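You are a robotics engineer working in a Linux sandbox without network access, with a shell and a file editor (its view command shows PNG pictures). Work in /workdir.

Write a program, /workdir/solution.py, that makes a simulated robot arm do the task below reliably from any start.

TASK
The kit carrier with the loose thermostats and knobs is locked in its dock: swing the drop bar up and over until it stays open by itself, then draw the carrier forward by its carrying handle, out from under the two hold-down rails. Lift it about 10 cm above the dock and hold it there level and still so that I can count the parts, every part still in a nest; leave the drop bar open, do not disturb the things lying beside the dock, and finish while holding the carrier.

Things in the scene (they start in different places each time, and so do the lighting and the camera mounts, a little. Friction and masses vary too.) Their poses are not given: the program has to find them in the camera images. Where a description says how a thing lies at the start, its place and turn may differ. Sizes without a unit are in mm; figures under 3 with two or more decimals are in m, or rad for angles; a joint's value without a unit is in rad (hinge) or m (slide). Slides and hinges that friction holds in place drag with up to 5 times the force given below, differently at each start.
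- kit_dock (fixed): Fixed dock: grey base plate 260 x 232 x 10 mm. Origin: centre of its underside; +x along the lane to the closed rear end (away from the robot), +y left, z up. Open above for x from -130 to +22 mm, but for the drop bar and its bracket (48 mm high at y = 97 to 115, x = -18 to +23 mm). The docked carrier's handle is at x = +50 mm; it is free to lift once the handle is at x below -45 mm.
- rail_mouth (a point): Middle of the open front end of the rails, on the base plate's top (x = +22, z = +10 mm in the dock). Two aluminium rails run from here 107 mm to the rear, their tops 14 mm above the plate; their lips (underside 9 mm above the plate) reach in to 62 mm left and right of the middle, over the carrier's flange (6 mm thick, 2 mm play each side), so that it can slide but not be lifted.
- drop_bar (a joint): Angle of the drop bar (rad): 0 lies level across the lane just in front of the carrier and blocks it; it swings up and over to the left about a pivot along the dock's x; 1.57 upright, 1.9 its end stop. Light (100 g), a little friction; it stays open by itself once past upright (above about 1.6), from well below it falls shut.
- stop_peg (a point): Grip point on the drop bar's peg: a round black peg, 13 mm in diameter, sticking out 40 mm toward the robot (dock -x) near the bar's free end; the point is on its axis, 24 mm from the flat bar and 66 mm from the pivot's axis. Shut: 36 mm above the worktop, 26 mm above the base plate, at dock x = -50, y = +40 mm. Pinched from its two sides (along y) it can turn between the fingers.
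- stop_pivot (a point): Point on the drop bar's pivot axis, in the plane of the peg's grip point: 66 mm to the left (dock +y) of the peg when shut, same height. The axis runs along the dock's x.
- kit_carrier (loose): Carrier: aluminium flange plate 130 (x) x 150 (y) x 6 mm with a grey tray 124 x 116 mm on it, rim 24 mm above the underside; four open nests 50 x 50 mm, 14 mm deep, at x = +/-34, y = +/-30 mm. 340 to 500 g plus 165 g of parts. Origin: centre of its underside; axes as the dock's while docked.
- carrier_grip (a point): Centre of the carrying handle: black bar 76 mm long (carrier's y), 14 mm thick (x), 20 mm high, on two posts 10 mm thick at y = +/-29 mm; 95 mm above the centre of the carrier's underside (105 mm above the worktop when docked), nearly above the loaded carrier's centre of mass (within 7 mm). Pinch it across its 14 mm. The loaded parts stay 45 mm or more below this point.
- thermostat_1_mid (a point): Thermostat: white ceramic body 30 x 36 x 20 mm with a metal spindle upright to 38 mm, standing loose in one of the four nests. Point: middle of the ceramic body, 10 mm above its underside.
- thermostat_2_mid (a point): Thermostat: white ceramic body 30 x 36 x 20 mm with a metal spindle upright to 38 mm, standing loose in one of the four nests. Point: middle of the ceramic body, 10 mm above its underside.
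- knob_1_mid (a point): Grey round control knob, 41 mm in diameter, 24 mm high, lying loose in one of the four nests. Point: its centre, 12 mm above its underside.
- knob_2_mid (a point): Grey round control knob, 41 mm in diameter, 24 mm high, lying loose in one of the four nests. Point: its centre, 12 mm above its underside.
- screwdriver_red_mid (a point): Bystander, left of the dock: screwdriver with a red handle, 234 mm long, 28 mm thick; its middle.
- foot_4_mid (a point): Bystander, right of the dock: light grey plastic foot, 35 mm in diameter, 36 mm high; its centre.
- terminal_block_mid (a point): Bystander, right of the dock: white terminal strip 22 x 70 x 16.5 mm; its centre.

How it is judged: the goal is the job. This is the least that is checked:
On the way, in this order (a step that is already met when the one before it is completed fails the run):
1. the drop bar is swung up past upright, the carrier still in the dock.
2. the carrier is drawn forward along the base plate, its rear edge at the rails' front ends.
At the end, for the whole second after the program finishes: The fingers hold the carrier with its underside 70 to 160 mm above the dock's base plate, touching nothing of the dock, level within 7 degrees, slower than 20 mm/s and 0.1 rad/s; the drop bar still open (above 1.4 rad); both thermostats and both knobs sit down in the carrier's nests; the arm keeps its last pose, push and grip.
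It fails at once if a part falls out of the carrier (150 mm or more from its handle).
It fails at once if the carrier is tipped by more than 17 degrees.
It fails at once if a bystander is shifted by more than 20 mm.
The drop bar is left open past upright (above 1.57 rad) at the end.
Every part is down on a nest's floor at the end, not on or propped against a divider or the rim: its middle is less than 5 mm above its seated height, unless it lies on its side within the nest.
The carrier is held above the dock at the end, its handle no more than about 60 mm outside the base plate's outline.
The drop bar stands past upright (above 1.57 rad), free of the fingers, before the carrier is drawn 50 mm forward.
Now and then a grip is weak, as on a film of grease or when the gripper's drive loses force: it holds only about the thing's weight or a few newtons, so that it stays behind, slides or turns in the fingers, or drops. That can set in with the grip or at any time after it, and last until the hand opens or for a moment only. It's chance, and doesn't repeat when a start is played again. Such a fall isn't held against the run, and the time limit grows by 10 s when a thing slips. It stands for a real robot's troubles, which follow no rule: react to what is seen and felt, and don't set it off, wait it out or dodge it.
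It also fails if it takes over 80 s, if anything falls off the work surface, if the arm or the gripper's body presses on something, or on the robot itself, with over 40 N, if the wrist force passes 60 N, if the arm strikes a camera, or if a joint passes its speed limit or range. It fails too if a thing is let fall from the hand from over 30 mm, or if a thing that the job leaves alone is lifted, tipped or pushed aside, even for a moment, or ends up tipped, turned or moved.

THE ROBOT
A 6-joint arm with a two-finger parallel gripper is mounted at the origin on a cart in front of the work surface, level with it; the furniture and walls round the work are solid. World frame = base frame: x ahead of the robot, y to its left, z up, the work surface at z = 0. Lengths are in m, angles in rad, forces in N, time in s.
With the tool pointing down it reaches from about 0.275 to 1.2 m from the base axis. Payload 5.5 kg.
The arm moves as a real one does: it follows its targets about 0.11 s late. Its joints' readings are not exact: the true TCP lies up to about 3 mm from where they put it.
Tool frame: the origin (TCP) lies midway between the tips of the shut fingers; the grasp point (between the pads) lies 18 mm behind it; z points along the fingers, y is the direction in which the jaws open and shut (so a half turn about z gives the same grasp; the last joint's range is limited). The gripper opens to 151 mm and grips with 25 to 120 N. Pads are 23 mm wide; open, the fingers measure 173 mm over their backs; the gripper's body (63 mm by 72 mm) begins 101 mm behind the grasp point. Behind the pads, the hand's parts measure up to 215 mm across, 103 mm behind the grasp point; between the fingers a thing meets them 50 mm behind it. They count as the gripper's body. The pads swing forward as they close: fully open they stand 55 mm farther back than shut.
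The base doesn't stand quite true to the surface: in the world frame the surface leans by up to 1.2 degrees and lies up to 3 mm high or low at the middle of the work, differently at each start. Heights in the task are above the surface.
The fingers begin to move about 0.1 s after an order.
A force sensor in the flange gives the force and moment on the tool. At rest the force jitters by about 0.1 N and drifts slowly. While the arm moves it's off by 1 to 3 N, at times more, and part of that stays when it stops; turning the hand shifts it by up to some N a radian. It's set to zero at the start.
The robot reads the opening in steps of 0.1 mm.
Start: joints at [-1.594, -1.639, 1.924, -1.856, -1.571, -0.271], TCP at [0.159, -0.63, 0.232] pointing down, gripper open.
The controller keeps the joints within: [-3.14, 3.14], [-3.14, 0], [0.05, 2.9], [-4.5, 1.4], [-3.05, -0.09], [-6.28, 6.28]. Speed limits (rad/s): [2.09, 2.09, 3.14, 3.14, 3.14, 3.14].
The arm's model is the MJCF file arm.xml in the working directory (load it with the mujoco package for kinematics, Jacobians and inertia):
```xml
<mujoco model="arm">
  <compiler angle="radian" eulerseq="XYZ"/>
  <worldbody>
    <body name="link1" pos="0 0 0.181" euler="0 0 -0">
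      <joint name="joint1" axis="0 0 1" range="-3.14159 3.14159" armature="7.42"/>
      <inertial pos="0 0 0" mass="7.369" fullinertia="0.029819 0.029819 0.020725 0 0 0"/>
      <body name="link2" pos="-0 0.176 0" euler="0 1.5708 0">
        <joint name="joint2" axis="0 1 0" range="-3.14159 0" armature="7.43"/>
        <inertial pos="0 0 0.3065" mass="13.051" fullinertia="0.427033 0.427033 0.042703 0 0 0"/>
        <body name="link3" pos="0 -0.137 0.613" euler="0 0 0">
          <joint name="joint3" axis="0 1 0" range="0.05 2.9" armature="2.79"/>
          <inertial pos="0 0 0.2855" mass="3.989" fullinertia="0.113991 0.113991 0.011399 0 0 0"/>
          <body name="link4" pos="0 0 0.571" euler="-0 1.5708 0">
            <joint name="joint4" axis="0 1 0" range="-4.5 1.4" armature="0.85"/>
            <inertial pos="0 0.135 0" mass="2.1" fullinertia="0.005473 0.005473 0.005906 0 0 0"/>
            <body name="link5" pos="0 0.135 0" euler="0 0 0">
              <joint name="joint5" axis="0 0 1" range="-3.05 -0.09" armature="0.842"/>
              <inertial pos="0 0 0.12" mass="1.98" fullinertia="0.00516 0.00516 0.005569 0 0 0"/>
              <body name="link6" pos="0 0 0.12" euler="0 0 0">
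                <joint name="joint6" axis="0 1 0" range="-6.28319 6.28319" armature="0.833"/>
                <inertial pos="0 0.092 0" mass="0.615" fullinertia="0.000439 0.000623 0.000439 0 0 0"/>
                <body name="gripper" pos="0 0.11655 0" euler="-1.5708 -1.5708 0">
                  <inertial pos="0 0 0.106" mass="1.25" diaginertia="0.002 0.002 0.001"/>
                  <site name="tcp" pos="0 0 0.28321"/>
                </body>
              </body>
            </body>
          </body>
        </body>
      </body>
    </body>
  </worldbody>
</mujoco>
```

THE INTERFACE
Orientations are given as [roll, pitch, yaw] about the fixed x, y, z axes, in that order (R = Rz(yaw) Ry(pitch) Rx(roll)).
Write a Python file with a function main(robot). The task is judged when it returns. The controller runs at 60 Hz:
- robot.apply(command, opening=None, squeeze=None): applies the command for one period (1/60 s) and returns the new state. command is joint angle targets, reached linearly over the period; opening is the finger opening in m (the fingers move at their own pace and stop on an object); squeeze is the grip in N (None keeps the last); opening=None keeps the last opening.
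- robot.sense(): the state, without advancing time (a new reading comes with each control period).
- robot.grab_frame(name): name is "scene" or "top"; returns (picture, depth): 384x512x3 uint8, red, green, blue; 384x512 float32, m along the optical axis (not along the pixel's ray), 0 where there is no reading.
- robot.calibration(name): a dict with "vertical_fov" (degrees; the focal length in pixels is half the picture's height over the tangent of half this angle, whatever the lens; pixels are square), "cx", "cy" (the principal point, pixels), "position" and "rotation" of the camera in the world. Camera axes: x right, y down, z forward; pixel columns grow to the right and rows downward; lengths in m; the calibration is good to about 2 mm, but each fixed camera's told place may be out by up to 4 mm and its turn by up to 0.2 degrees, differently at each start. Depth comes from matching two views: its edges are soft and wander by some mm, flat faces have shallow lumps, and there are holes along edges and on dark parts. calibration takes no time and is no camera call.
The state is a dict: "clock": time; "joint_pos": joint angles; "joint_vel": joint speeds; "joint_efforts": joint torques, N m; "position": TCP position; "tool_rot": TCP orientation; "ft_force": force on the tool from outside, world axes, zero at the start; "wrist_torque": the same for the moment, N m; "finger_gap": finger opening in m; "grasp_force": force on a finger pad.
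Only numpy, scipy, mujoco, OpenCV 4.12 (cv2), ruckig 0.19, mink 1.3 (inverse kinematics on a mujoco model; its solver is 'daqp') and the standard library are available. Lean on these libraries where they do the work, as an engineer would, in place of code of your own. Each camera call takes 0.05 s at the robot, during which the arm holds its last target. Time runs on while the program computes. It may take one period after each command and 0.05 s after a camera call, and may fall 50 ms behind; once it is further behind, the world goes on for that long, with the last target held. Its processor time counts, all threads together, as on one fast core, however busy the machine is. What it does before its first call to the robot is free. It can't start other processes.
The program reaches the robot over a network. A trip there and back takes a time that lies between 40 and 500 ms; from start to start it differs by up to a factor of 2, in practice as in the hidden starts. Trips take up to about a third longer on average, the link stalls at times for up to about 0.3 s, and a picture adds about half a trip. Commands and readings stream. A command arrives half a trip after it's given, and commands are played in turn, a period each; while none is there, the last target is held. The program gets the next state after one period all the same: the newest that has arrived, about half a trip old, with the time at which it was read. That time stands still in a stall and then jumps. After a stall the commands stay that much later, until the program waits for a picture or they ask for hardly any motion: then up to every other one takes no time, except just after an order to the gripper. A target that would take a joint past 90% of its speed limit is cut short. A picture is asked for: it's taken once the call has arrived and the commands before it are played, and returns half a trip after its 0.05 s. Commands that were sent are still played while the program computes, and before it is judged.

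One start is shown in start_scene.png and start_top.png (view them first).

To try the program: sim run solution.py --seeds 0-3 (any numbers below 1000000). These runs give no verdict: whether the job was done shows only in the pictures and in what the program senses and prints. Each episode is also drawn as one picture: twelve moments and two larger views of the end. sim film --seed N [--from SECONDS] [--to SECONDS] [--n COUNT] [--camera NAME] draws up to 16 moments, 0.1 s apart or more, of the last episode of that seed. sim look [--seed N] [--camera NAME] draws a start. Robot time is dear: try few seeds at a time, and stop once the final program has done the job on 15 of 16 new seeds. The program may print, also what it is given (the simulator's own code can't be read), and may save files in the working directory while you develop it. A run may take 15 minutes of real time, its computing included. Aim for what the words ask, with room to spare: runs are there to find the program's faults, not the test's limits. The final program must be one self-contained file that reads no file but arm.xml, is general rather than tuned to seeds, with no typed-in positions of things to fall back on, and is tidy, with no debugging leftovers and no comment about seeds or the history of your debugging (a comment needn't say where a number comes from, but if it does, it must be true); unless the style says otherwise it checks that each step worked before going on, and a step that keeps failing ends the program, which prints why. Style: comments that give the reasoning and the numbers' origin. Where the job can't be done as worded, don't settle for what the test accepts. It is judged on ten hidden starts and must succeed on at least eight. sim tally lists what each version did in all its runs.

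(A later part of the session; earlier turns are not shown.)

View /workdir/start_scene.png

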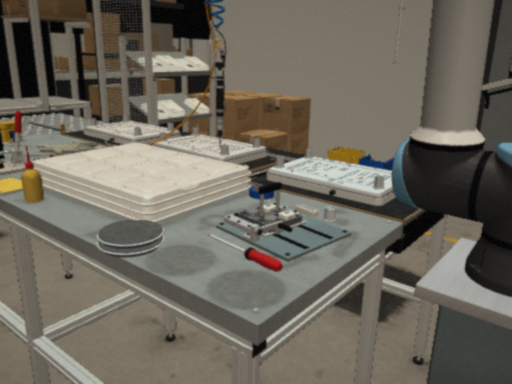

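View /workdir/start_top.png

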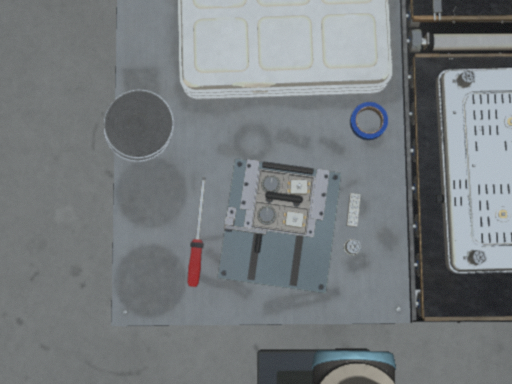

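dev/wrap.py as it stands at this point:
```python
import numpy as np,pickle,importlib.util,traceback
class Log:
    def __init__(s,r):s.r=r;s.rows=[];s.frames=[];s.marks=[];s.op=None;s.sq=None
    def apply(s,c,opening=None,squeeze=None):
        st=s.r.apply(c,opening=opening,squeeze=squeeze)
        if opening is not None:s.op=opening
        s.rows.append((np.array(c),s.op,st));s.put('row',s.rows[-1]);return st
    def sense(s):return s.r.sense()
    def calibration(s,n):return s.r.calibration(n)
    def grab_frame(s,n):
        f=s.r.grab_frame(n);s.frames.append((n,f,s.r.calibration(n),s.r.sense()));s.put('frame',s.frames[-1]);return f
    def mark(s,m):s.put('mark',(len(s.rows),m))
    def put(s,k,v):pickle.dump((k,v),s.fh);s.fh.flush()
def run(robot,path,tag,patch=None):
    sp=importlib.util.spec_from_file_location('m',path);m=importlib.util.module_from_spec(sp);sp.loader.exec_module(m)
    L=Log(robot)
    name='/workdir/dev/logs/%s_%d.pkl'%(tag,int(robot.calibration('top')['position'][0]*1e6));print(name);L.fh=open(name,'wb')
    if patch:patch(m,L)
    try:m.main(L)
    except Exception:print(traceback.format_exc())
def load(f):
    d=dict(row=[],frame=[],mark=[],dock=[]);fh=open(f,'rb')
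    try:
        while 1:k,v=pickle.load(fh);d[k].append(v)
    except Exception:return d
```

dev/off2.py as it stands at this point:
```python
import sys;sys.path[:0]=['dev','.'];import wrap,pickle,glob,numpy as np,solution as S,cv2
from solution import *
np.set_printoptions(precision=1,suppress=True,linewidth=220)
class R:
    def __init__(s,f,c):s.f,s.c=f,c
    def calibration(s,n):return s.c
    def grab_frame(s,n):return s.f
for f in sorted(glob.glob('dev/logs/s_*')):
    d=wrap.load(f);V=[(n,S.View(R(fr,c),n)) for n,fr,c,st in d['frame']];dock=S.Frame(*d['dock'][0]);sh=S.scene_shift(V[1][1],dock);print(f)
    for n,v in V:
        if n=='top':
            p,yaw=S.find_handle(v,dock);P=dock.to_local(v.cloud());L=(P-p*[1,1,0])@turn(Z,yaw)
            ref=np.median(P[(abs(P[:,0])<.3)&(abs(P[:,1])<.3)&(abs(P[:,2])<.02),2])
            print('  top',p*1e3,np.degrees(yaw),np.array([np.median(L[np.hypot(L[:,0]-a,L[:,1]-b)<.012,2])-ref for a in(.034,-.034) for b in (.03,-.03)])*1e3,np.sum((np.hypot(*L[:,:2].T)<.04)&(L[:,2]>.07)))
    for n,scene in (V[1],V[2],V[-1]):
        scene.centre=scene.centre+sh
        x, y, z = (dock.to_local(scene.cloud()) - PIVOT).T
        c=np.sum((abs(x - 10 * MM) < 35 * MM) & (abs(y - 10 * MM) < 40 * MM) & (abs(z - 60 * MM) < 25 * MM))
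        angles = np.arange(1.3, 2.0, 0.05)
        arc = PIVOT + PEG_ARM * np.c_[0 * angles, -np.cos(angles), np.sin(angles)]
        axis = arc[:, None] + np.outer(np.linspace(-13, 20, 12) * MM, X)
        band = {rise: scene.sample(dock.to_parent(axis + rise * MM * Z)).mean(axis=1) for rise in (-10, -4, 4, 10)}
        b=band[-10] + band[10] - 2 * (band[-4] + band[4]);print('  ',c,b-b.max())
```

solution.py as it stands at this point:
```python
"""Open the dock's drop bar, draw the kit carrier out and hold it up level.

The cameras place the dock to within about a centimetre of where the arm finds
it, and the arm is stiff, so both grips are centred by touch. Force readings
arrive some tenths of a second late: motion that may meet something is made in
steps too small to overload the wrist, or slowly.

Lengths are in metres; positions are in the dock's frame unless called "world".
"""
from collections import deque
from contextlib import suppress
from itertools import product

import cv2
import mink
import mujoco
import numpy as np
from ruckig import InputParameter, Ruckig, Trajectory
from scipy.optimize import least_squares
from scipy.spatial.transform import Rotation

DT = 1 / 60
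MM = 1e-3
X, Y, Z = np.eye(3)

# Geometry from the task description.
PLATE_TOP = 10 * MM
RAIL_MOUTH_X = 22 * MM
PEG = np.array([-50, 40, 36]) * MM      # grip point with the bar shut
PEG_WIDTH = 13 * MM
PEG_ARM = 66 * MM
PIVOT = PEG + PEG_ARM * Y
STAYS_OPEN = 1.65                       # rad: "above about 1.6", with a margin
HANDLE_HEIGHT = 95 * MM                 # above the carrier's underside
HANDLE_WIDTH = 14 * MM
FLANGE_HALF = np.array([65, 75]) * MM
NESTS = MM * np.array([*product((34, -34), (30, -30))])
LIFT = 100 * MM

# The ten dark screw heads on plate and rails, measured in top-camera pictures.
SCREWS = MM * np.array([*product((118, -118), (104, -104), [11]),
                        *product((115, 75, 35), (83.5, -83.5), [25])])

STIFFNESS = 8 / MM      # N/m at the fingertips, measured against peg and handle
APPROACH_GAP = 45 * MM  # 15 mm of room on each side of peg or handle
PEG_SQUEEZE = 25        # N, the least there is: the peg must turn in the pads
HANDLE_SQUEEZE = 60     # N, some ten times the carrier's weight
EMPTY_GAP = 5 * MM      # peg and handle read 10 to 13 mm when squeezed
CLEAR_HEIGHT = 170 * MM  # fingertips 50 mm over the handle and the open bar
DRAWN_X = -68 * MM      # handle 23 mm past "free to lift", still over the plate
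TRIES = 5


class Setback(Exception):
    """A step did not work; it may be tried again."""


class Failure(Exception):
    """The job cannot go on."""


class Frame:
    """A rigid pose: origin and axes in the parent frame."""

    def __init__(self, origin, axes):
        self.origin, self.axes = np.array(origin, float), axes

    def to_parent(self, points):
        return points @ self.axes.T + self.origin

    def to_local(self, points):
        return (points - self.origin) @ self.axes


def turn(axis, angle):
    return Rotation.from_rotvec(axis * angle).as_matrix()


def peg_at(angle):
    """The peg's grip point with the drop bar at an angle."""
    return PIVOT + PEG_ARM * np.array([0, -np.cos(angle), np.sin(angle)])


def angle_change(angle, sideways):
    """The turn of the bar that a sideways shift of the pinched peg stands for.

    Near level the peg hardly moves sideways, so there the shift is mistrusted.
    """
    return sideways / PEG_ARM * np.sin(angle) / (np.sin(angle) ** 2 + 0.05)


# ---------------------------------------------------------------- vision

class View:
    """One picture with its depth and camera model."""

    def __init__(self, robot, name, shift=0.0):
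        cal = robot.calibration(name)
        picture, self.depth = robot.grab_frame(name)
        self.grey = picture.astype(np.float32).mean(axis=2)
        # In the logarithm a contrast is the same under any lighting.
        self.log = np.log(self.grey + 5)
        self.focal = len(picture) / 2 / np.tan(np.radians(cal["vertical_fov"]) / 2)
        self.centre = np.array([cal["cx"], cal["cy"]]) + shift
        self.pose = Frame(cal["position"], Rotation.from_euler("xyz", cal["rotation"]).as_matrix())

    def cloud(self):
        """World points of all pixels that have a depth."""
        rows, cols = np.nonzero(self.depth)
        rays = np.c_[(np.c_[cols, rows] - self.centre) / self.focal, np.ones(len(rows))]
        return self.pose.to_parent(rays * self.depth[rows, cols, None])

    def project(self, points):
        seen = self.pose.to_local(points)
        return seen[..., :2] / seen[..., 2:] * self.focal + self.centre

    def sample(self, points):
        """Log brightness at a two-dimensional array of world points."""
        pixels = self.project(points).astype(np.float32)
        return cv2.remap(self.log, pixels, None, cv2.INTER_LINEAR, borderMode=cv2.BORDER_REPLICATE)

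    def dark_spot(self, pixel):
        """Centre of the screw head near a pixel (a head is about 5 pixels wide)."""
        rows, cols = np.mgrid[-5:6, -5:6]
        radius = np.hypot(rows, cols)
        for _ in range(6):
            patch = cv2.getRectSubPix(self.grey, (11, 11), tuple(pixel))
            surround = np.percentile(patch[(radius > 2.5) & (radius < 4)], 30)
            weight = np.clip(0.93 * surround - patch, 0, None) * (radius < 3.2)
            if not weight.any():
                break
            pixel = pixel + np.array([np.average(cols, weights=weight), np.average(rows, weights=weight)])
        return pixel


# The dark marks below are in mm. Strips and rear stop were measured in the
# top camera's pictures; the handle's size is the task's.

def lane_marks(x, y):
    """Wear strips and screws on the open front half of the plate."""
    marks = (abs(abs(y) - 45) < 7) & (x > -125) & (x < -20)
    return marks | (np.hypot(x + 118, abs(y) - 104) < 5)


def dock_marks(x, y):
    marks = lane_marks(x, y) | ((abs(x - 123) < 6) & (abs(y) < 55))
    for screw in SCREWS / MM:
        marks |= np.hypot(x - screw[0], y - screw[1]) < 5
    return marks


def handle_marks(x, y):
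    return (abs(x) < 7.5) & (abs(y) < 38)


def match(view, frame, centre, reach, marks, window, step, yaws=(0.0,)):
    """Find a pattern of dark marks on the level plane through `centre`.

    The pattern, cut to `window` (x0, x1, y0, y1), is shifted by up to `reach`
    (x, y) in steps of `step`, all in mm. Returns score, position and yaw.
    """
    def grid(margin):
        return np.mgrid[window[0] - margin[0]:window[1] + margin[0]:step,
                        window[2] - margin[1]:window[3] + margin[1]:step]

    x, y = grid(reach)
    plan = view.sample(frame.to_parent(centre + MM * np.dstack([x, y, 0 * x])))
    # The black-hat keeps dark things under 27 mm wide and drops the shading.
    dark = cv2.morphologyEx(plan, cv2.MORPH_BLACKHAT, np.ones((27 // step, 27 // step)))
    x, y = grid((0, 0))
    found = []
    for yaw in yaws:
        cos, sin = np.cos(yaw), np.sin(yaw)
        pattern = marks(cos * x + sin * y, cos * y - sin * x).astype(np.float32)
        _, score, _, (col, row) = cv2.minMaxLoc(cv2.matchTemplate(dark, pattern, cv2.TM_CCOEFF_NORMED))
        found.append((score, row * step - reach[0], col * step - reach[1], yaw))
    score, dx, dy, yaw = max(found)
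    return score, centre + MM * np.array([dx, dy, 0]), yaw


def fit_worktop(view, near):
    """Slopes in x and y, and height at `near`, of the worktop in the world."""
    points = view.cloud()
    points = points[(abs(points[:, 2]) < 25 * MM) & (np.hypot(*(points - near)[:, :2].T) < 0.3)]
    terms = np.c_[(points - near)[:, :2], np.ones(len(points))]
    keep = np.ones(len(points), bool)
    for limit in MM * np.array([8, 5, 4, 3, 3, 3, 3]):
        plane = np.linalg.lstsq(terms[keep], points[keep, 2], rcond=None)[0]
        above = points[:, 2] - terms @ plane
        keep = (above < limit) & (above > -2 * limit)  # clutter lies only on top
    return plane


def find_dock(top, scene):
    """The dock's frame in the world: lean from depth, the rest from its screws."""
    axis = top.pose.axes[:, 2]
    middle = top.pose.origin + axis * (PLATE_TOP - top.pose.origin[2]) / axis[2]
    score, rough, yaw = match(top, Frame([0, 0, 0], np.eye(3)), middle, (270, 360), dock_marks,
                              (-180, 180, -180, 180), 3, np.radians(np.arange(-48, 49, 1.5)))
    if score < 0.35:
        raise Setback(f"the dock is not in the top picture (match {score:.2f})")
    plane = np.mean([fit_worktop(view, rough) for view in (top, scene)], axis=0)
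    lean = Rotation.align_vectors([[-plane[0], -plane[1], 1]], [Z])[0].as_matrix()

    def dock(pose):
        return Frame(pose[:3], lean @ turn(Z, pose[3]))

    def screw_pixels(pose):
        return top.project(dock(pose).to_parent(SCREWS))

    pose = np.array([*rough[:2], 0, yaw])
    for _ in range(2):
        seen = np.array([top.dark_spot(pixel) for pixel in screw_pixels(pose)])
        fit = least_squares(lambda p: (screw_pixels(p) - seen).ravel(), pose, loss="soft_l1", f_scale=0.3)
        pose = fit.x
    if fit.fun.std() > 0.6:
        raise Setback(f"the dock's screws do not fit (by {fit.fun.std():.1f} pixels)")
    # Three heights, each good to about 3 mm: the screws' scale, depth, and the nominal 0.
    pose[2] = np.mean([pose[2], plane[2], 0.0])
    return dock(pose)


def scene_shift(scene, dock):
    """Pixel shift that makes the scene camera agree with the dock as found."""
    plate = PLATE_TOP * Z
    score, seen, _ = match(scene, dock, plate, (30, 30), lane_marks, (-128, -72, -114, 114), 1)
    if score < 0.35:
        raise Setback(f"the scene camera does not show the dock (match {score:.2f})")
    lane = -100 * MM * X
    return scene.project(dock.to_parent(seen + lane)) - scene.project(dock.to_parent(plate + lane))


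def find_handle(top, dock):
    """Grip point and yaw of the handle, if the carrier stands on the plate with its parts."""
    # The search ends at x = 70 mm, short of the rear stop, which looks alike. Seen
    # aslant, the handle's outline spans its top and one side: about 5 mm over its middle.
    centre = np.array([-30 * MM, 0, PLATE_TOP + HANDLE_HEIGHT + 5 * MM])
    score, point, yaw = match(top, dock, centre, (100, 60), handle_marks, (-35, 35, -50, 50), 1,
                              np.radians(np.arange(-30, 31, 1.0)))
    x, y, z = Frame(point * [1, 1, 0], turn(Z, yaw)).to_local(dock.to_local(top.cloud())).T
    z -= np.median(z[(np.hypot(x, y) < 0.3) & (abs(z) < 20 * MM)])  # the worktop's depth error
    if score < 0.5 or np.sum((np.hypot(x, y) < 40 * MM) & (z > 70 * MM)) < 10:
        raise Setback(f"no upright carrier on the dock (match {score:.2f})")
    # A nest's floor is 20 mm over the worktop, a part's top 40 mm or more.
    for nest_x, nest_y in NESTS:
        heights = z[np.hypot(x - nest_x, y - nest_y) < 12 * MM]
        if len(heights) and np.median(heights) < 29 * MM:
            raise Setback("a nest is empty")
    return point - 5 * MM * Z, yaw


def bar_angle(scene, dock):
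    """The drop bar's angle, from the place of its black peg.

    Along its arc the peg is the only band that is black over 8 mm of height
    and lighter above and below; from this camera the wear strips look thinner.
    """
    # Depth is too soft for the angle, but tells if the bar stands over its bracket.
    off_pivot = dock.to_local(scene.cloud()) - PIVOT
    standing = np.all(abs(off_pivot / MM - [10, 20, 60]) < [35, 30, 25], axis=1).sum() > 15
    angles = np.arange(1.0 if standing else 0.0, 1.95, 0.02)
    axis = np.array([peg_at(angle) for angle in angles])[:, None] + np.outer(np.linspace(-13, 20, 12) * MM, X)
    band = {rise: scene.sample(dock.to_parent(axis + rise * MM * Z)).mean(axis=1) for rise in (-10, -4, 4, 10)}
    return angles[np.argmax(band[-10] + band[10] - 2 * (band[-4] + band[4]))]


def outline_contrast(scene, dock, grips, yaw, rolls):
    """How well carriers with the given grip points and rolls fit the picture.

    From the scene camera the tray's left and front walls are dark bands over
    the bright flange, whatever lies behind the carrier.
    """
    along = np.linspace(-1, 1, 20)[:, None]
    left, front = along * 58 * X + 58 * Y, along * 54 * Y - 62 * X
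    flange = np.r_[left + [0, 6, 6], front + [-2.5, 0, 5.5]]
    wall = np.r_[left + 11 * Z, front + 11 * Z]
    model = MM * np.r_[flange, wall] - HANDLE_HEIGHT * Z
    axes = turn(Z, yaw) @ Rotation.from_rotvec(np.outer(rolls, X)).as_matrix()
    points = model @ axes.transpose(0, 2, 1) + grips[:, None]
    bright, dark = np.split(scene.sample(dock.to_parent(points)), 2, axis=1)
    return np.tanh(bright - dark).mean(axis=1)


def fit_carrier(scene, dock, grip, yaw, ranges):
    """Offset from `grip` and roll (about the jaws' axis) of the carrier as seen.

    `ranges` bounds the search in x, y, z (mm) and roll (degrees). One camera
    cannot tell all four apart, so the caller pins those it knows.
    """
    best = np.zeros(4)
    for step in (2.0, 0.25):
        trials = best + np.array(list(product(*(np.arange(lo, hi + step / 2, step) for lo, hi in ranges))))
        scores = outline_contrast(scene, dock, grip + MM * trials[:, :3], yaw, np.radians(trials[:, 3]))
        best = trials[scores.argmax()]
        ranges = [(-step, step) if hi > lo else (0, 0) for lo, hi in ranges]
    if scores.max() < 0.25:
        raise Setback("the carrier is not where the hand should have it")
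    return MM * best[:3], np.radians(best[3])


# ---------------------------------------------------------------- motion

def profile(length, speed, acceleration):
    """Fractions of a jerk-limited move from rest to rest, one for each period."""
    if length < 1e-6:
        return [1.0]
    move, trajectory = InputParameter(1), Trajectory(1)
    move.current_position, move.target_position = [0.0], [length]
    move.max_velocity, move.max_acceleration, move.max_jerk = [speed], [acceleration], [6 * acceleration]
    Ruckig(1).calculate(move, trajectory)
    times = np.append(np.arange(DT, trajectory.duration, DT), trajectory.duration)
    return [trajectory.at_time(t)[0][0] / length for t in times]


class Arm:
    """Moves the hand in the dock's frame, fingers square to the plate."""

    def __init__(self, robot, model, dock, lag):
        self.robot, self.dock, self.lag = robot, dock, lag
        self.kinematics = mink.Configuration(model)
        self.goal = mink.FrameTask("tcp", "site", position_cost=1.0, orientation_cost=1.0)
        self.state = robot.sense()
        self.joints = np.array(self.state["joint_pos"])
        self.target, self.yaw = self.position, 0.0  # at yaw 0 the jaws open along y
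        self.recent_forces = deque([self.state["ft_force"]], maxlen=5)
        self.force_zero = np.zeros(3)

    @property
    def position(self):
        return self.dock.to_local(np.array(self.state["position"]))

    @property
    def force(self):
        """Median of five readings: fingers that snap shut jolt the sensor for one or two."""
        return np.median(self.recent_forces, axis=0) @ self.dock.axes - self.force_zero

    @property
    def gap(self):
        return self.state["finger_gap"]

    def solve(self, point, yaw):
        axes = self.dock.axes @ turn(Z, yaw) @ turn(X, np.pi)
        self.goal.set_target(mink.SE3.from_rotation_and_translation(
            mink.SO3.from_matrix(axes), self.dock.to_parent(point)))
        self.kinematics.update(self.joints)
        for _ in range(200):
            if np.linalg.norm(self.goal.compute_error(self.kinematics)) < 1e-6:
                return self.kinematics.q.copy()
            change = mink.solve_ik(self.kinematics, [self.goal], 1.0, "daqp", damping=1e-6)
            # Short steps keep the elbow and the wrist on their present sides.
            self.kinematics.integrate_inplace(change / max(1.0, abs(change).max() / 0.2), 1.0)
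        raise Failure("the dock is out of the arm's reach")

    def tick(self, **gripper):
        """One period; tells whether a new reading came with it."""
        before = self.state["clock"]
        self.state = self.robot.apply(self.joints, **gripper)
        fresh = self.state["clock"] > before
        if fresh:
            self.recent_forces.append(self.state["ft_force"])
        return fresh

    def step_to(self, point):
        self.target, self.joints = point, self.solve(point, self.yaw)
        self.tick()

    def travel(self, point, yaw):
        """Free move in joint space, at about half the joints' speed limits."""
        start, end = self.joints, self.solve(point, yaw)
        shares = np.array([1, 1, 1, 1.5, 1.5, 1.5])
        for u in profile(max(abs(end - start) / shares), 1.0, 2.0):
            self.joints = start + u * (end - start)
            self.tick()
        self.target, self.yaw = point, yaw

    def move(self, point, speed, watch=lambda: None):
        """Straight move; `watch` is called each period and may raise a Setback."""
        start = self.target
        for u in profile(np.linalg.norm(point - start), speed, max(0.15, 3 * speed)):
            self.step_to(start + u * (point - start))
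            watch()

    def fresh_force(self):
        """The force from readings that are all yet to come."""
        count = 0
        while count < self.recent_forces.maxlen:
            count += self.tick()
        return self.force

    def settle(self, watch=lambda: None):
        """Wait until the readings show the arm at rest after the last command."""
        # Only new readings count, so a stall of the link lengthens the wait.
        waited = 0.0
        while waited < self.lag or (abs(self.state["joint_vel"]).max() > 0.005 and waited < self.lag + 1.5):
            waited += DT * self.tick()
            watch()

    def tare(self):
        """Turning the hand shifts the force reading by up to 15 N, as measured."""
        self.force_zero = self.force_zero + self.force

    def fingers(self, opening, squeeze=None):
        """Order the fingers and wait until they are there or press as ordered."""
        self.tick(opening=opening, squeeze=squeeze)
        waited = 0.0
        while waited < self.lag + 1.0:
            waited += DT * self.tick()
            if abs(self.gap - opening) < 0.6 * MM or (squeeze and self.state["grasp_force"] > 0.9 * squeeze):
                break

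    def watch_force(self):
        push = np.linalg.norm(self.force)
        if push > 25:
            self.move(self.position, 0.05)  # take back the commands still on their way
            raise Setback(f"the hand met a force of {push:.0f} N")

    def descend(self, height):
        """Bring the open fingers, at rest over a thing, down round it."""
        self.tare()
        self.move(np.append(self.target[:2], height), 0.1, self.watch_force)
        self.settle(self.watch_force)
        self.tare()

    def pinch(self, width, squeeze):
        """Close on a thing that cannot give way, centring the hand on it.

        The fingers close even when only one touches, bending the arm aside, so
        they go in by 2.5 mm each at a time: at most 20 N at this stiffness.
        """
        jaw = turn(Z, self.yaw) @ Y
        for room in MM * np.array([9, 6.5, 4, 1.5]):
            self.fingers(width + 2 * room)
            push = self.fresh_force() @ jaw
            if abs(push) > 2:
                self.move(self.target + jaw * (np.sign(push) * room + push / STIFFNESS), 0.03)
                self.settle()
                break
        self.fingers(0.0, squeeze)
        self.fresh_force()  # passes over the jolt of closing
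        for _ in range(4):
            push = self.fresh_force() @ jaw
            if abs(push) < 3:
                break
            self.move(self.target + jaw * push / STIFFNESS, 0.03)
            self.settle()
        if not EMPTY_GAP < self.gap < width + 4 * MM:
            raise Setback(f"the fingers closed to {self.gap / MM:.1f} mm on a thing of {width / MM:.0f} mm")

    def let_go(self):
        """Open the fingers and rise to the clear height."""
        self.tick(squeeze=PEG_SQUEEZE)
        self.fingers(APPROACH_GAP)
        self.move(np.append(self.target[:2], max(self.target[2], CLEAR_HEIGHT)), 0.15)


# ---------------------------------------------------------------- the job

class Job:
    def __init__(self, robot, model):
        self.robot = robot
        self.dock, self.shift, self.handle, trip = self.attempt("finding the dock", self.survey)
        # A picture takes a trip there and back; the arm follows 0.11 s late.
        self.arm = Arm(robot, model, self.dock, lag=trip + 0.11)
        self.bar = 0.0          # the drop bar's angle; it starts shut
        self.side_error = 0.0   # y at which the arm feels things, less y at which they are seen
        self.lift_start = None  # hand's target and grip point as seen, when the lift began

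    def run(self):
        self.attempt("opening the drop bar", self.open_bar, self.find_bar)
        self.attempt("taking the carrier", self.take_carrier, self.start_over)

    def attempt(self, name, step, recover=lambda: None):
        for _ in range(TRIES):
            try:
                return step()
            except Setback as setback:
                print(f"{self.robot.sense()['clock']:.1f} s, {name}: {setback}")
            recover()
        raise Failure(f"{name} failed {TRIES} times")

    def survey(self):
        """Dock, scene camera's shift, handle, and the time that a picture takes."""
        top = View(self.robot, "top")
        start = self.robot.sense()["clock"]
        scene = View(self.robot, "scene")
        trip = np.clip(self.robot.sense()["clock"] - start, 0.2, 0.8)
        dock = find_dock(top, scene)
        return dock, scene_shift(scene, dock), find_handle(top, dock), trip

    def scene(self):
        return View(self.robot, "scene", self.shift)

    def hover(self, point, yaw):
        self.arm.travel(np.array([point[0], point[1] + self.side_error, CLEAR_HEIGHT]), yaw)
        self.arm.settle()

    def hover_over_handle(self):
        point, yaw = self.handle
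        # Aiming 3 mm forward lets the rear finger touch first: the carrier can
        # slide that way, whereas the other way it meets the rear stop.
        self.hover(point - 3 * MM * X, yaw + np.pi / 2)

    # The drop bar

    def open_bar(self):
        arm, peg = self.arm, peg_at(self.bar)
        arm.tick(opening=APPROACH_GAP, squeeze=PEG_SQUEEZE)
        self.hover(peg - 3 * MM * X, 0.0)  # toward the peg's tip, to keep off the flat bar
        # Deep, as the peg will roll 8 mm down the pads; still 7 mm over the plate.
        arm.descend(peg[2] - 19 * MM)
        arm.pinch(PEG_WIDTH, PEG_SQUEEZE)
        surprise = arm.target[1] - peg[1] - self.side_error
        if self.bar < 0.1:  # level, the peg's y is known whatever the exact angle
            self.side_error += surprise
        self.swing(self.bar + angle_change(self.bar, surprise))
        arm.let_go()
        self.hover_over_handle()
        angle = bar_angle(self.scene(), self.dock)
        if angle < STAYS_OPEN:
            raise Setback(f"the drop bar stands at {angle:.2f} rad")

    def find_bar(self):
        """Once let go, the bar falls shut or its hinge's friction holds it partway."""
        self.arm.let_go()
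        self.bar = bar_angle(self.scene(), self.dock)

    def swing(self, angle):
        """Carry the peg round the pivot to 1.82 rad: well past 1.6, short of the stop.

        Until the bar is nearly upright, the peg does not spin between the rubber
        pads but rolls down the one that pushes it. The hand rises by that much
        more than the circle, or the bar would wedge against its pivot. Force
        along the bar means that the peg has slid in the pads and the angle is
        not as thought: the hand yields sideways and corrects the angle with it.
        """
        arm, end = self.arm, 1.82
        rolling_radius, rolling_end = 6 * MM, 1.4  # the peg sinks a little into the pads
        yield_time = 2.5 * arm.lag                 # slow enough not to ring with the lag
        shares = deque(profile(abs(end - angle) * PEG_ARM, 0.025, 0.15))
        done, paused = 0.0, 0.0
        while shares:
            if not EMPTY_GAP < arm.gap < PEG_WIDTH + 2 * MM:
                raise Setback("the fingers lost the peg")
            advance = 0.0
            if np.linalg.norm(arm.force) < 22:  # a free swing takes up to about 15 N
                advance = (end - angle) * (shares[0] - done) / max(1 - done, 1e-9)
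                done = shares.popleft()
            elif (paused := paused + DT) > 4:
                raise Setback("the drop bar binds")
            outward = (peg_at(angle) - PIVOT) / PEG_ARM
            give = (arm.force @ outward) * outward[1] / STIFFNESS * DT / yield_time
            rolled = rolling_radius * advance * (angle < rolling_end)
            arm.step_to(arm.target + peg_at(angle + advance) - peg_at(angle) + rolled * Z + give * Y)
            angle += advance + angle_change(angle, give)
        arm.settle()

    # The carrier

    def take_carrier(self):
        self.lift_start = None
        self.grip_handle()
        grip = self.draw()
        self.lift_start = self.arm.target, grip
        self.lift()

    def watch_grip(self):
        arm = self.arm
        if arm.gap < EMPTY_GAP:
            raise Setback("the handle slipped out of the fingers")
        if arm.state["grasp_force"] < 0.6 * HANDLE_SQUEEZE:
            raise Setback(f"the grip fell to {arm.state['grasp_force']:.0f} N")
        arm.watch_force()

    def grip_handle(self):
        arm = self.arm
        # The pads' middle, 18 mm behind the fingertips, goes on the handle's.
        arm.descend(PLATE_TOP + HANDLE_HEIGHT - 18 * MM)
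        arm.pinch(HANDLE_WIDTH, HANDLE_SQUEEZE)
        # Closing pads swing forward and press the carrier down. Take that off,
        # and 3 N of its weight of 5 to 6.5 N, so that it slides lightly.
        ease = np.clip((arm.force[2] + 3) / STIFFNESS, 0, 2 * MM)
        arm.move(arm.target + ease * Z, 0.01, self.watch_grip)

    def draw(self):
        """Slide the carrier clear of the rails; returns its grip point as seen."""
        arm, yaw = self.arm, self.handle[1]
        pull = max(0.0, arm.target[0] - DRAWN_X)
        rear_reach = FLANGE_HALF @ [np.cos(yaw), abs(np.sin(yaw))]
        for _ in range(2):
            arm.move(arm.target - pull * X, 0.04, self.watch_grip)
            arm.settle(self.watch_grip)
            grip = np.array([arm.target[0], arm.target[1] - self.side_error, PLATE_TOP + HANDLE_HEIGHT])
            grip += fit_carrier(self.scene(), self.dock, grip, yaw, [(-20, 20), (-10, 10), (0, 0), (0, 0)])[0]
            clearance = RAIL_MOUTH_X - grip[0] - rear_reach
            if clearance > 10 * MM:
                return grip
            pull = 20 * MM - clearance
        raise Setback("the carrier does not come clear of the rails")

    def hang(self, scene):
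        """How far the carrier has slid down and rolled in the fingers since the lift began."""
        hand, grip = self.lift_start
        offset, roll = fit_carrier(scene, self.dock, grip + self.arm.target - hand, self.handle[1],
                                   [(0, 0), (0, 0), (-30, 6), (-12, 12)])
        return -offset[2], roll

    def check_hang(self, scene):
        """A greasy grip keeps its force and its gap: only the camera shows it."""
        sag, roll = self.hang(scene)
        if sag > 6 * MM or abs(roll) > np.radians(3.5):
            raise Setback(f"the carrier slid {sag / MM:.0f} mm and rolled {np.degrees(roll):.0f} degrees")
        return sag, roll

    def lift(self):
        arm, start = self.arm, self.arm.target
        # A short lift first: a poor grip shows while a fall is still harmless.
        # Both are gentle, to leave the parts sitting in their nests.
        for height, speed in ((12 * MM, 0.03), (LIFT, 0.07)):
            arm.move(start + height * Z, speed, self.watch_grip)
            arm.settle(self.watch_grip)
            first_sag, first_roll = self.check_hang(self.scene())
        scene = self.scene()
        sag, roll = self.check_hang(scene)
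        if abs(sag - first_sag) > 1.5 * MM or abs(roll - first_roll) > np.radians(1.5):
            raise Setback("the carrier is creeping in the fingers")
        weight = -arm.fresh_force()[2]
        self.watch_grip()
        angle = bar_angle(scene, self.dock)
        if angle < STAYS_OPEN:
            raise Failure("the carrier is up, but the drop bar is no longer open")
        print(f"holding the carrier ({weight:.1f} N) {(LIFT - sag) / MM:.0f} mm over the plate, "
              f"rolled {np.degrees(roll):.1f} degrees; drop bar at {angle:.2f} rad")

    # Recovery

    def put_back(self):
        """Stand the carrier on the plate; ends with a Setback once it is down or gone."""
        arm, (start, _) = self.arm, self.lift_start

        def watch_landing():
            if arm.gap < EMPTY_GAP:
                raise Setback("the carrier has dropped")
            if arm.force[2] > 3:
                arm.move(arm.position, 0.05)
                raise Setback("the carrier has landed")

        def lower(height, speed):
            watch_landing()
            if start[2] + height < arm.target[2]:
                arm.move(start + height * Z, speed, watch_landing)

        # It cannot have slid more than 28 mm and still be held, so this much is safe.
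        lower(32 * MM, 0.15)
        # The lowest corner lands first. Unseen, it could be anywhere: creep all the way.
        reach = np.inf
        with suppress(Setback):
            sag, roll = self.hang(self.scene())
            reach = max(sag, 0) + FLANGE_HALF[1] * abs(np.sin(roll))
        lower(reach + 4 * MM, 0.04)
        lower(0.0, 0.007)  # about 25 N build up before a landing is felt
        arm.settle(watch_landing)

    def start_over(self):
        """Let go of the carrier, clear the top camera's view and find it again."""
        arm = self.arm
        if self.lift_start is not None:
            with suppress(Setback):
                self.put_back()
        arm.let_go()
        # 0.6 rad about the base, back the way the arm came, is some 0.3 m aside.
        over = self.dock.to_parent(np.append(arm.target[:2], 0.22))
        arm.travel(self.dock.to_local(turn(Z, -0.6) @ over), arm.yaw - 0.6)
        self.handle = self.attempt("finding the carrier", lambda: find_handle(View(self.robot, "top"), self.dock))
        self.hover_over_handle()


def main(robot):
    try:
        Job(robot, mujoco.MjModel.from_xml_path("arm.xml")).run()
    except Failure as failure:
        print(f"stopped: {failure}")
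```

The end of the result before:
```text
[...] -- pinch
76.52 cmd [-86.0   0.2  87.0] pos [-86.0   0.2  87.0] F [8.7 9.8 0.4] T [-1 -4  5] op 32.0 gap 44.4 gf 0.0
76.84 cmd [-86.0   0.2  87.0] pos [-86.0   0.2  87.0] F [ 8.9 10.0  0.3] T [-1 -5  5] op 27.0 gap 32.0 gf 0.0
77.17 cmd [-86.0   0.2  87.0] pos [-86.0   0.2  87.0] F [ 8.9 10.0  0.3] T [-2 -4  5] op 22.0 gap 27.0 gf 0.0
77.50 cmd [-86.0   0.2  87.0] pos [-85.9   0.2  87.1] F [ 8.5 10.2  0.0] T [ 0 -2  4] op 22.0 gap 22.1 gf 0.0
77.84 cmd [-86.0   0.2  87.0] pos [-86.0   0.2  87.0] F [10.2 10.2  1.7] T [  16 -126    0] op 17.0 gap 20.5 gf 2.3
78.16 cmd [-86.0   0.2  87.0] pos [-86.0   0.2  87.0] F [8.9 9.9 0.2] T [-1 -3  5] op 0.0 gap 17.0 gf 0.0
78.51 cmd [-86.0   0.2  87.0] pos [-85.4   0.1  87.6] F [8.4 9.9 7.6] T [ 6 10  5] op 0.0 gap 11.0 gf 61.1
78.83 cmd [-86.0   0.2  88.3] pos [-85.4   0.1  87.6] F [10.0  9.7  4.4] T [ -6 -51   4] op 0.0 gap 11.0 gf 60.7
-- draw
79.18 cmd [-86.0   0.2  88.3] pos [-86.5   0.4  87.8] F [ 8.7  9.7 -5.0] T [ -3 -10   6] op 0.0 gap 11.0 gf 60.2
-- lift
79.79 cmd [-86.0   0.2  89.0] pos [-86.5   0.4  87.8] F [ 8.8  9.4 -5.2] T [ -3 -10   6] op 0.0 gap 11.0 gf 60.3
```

```bash
cd /workdir; python - <<'E'
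s=open('solution.py').read()
def rep(a,b):
    global s
    assert s.count(a)==1,(s.count(a),a);s=s.replace(a,b)
def between(a,b,new):
    global s
    i=s.index(a);j=s.index(b,i);s=s[:i]+new+s[j:]
between("        self.bar = 0.0 ","    def run",'''        self.bar = 0.0             # the drop bar's angle; it starts shut
        self.offset = np.zeros(3)  # where the arm feels things, less where they are seen
        self.lift_start = None     # hand's target and grip point as seen, when the lift began

''')
rep("np.array([point[0], point[1] + self.side_error, CLEAR_HEIGHT])","np.append((point + self.offset)[:2], CLEAR_HEIGHT)")
rep("peg[1] - self.side_error","peg[1] - self.offset[1]")
rep("self.side_error += surprise","self.offset[1] += surprise")
rep("np.array([arm.target[0], arm.target[1] - self.side_error, PLATE_TOP + HANDLE_HEIGHT])","np.append((arm.target - self.offset)[:2], PLATE_TOP + HANDLE_HEIGHT)")
rep("            clearance = RAIL","            self.offset[0] = arm.target[0] - grip[0]\n            clearance = RAIL")
between("        # The lowest corner lands first.","    def start_over",'''        # The lowest corner lands first. Unseen, it could land anywhere on the way.
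        first, last = np.inf, 0.0
        with suppress(Setback):
            sag, roll = self.hang(self.scene())
            first = max(sag, 0.0) + FLANGE_HALF[1] * abs(np.sin(roll)) + 4 * MM
            last = max(sag - 2 * MM, 0.0)
        lower(first, 0.04)
        lower(last, 0.007)  # at this speed some 25 N build up before a landing is felt
        arm.settle(watch_landing)

''')
rep('"""Stand the carrier on the plate; ends with a Setback once it is down or gone."""','"""Stand the carrier on the plate; a Setback cuts this short once it is down or gone."""')
open('solution.py','w').write(s)
E
cat > dev/off4.py <<'E'
import sys;sys.path[:0]=['dev','.'];import wrap,glob,numpy as np,solution as S
np.set_printoptions(precision=1,suppress=True,linewidth=220)
class R:
    def __init__(s,f,c):s.f,s.c=f,c
    def calibration(s,n):return s.c
    def grab_frame(s,n):return s.f
o0=S.outline_contrast
def o(*a):
    r=o0(*a);S.last=r.max();return r
S.outline_contrast=o
for f in sorted(glob.glob('dev/logs/s_*')):
    d=wrap.load(f);V=[(S.View(R(fr,c),n),st) for n,fr,c,st in d['frame'] if n=='scene'];D=S.Frame(*d['dock'][0]);sh=S.scene_shift(V[0][0],D)
    for v,st in V:v.centre+=sh
    p=D.to_local(V[-4][1]['position']);g=np.r_[p[:2],.105];of,_=S.fit_carrier(V[-4][0],D,g,0,[(-20,20),(-10,10),(0,0),(0,0)]);print(f,of*1e3,'%.2f'%S.last,end='|')
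    for i in(-3,-2,-1):
      for dz in ((0,) if i!=-1 else (0,.015)):
        of2,r=S.fit_carrier(V[i][0],D,g+of+D.to_local(V[i][1]['position'])-p+[0,0,dz],0,[(0,0),(0,0),(-30,6),(-12,12)]);print('%.1f %.1f %.2f'%(of2[2]*1e3,np.degrees(r),S.last),end=' | ')
    print()
E
python dev/off4.py; sim run solution.py --seeds 100-107
```

```text
dev/logs/s_406761.pkl [-0.2 -3.5  0. ] 0.72|0.0 -0.5 0.71 | 0.0 -1.0 0.72 | 0.0 -1.0 0.72 | -15.0 -1.0 0.72 | 
dev/logs/s_409552.pkl [-1.5  0.   0. ] 0.81|0.0 -0.8 0.81 | -0.2 -0.5 0.81 | -0.2 -0.5 0.81 | -15.2 -0.5 0.81 | 
dev/logs/s_414314.pkl [0.  1.8 0. ] 0.63|0.0 -1.5 0.62 | -0.5 -1.2 0.62 | -0.5 -1.2 0.62 | -15.5 -1.2 0.62 | 
dev/logs/s_423008.pkl [-2.8 -2.8  0. ] 0.76|0.0 -0.5 0.76 | -0.2 -0.2 0.75 | -0.2 -0.2 0.75 | -15.2 -0.2 0.75 | 
dev/logs/s_438017.pkl [-1.  -0.8  0. ] 0.71|0.0 -1.8 0.72 | 0.0 -2.0 0.71 | 0.0 -2.0 0.71 | -15.0 -2.0 0.71 | 
dev/logs/s_452610.pkl [-3.8  1.8  0. ] 0.74|0.0 -1.0 0.74 | -0.2 -1.2 0.73 | -0.2 -0.8 0.73 | -15.2 -0.8 0.73 | 
seed 100: ran (31.99 s, 0.31 s of it while the program computed)
  peaks (forces smoothed over 0.04 s; joint_speed as a share of its limit): {'wrist_N': 18.89, 'joint_speed': 0.48}
  printed:
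    holding the carrier (6.4 N) 100 mm over the plate, rolled -0.8 degrees; drop bar at 1.84 rad
seed 101: ran (33.05 s, 0.31 s of it while the program computed)
  peaks (forces smoothed over 0.04 s; joint_speed as a share of its limit): {'wrist_N': 16.69, 'joint_speed': 0.48}
  printed:
    holding the carrier (6.6 N) 100 mm over the plate, rolled -0.8 degrees; drop bar at 1.84 rad
seed 102: ran (36.78 s, 0.32 s of it while the program computed)
  peaks (forces smoothed over 0.04 s; joint_speed as a share of its limit): {'wrist_N': 17.67, 'joint_speed': 0.48}
  printed:
    holding the carrier (5.2 N) 99 mm over the plate, rolled -1.0 degrees; drop bar at 1.82 rad
seed 103: ran (32.63 s, 0.32 s of it while the program computed)
  peaks (forces smoothed over 0.04 s; joint_speed as a share of its limit): {'wrist_N': 14.95, 'joint_speed': 0.48}
  printed:
    holding the carrier (6.6 N) 100 mm over the plate, rolled -2.5 degrees; drop bar at 1.82 rad
seed 104: ran (33.85 s, 0.31 s of it while the program computed)
  peaks (forces smoothed over 0.04 s; joint_speed as a share of its limit): {'wrist_N': 19.34, 'joint_speed': 0.48}
  printed:
    holding the carrier (6.3 N) 100 mm over the plate, rolled -0.8 degrees; drop bar at 1.82 rad
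seed 105: ran (56.58 s, 0.3 s of it while the program computed)
  peaks (forces smoothed over 0.04 s; joint_speed as a share of its limit): {'wrist_N': 16.74, 'joint_speed': 0.48}
  printed:
    25.3 s, taking the carrier: the grip fell to 30 N
    35.3 s, taking the carrier: the grip fell to 30 N
    holding the carrier (6.3 N) 100 mm over the plate, rolled -1.0 degrees; drop bar at 1.82 rad
seed 106: ran (32.37 s, 0.28 s of it while the program computed)
  peaks (forces smoothed over 0.04 s; joint_speed as a share of its limit): {'wrist_N': 15.01, 'joint_speed': 0.48}
  printed:
    holding the carrier (6.4 N) 100 mm over the plate, rolled -1.0 degrees; drop bar at 1.86 rad
seed 107: ran (33.33 s, 0.29 s of it while the program computed)
  peaks (forces smoothed over 0.04 s; joint_speed as a share of its limit): {'wrist_N': 18.1, 'joint_speed': 0.48}
  printed:
    holding the carrier (6.1 N) 100 mm over the plate, rolled -0.8 degrees; drop bar at 1.82 rad
seed 100 drawn, picture: /workdir/pics/film_29_100.png
seed 101 drawn, picture: /workdir/pics/film_29_101.png
seed 102 drawn, picture: /workdir/pics/film_29_102.png
seed 103 drawn, picture: /workdir/pics/film_29_103.png
seed 104 drawn, picture: /workdir/pics/film_29_104.png
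seed 105 drawn, picture: /workdir/pics/film_29_105.png
seed 106 drawn, picture: /workdir/pics/film_29_106.png
seed 107 drawn, picture: /workdir/pics/film_29_107.png
8 run
```

View /workdir/pics/film_29_103.png

View /workdir/pics/film_29_105.png

```bash
cd /workdir; sed -e 's/of,_=S.fit_carrier(V\[-4\]\[0\],D,g,0,\[(-20,20),(-10,10),(0,0),(0,0)\]);print(f,/of,r0=S.fit_carrier(V[-4][0],D,g,0,[(-20,20),(-10,10),(0,0),(-4,4)]);print(f,np.degrees(r0),/' dev/off4.py > dev/off5.py; python dev/off5.py
```

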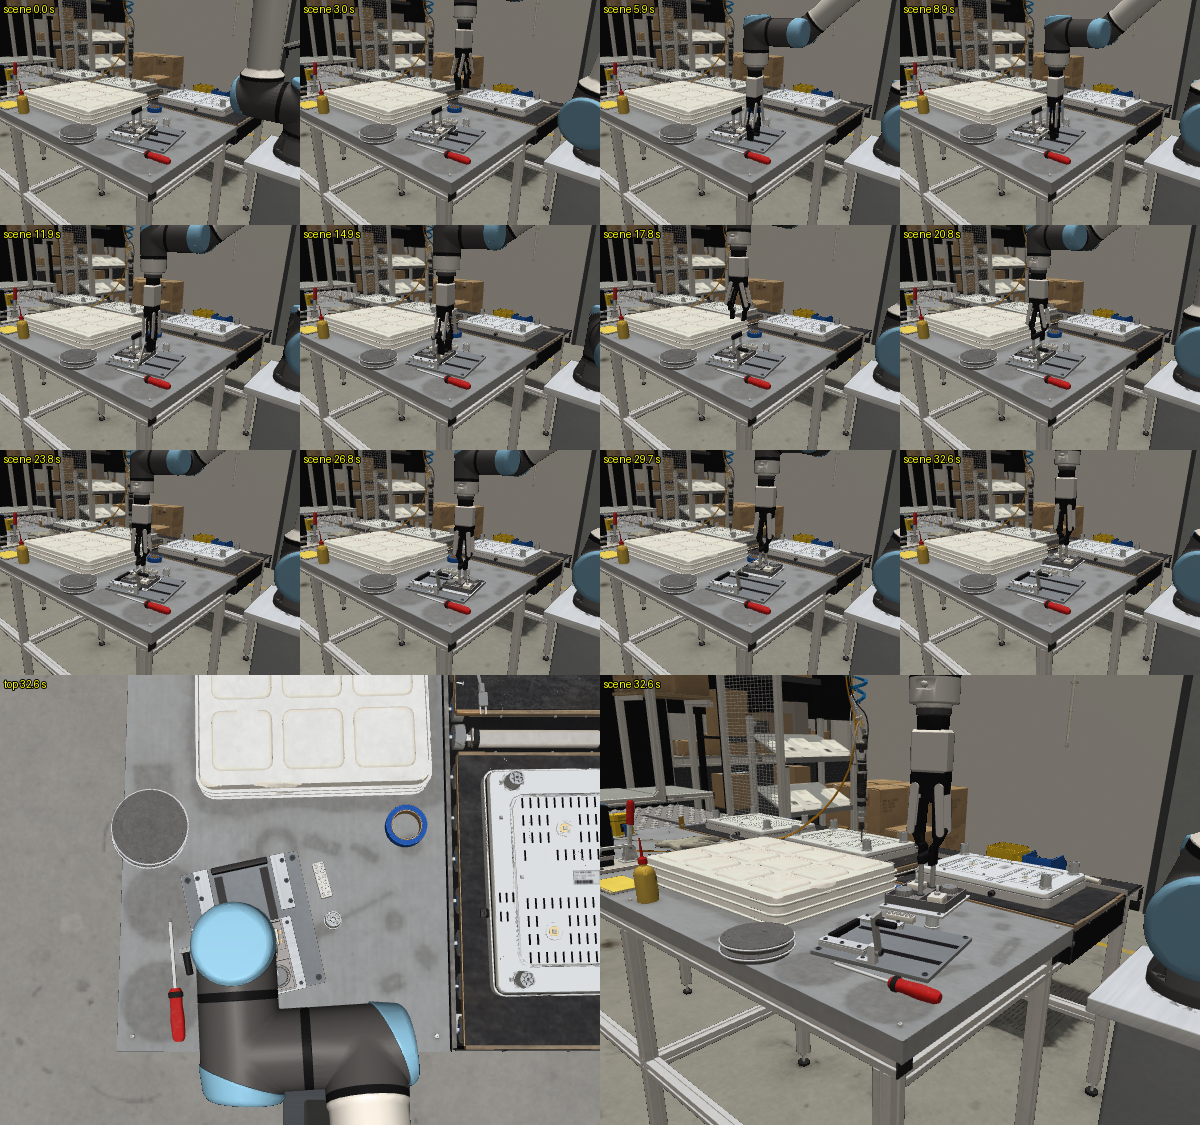

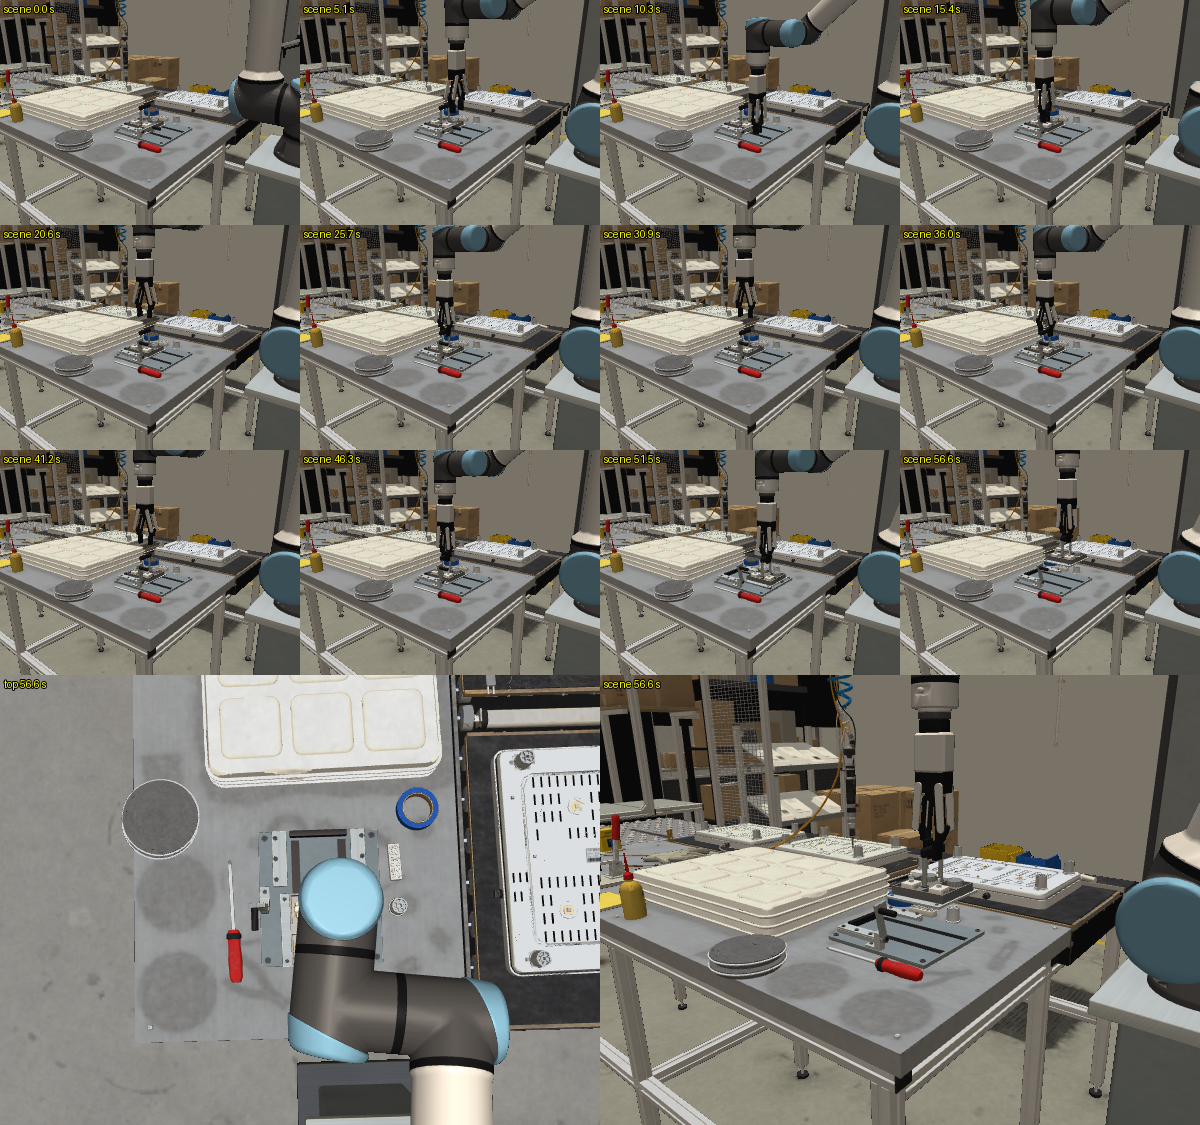

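```text
dev/logs/s_406761.pkl -0.7500000000000001 [-0.5 -3.8  0. ] 0.72|0.0 -0.5 0.71 | 0.2 -1.0 0.72 | 0.0 -1.0 0.72 | -15.0 -1.0 0.72 | 
dev/logs/s_409552.pkl -1.0 [-1.5  0.   0. ] 0.81|0.0 -0.8 0.81 | -0.2 -0.5 0.81 | -0.2 -0.5 0.81 | -15.2 -0.5 0.81 | 
dev/logs/s_414314.pkl -1.25 [-0.2  1.2  0. ] 0.63|0.0 -1.5 0.62 | -0.2 -1.0 0.62 | -0.2 -1.2 0.62 | -15.2 -1.2 0.62 | 
dev/logs/s_423008.pkl -0.5 [-2.8 -2.8  0. ] 0.77|0.0 -0.5 0.76 | -0.2 -0.2 0.75 | -0.2 -0.2 0.75 | -15.2 -0.2 0.75 | 
dev/logs/s_438017.pkl -1.75 [-1. -1.  0.] 0.72|0.0 -1.8 0.72 | 0.0 -2.2 0.71 | 0.0 -2.0 0.71 | -15.0 -2.0 0.71 | 
dev/logs/s_452610.pkl -0.5 [-3.8  1.5  0. ] 0.75|0.0 -1.0 0.74 | -0.2 -1.2 0.73 | -0.2 -1.0 0.73 | -15.2 -1.0 0.73 |
```

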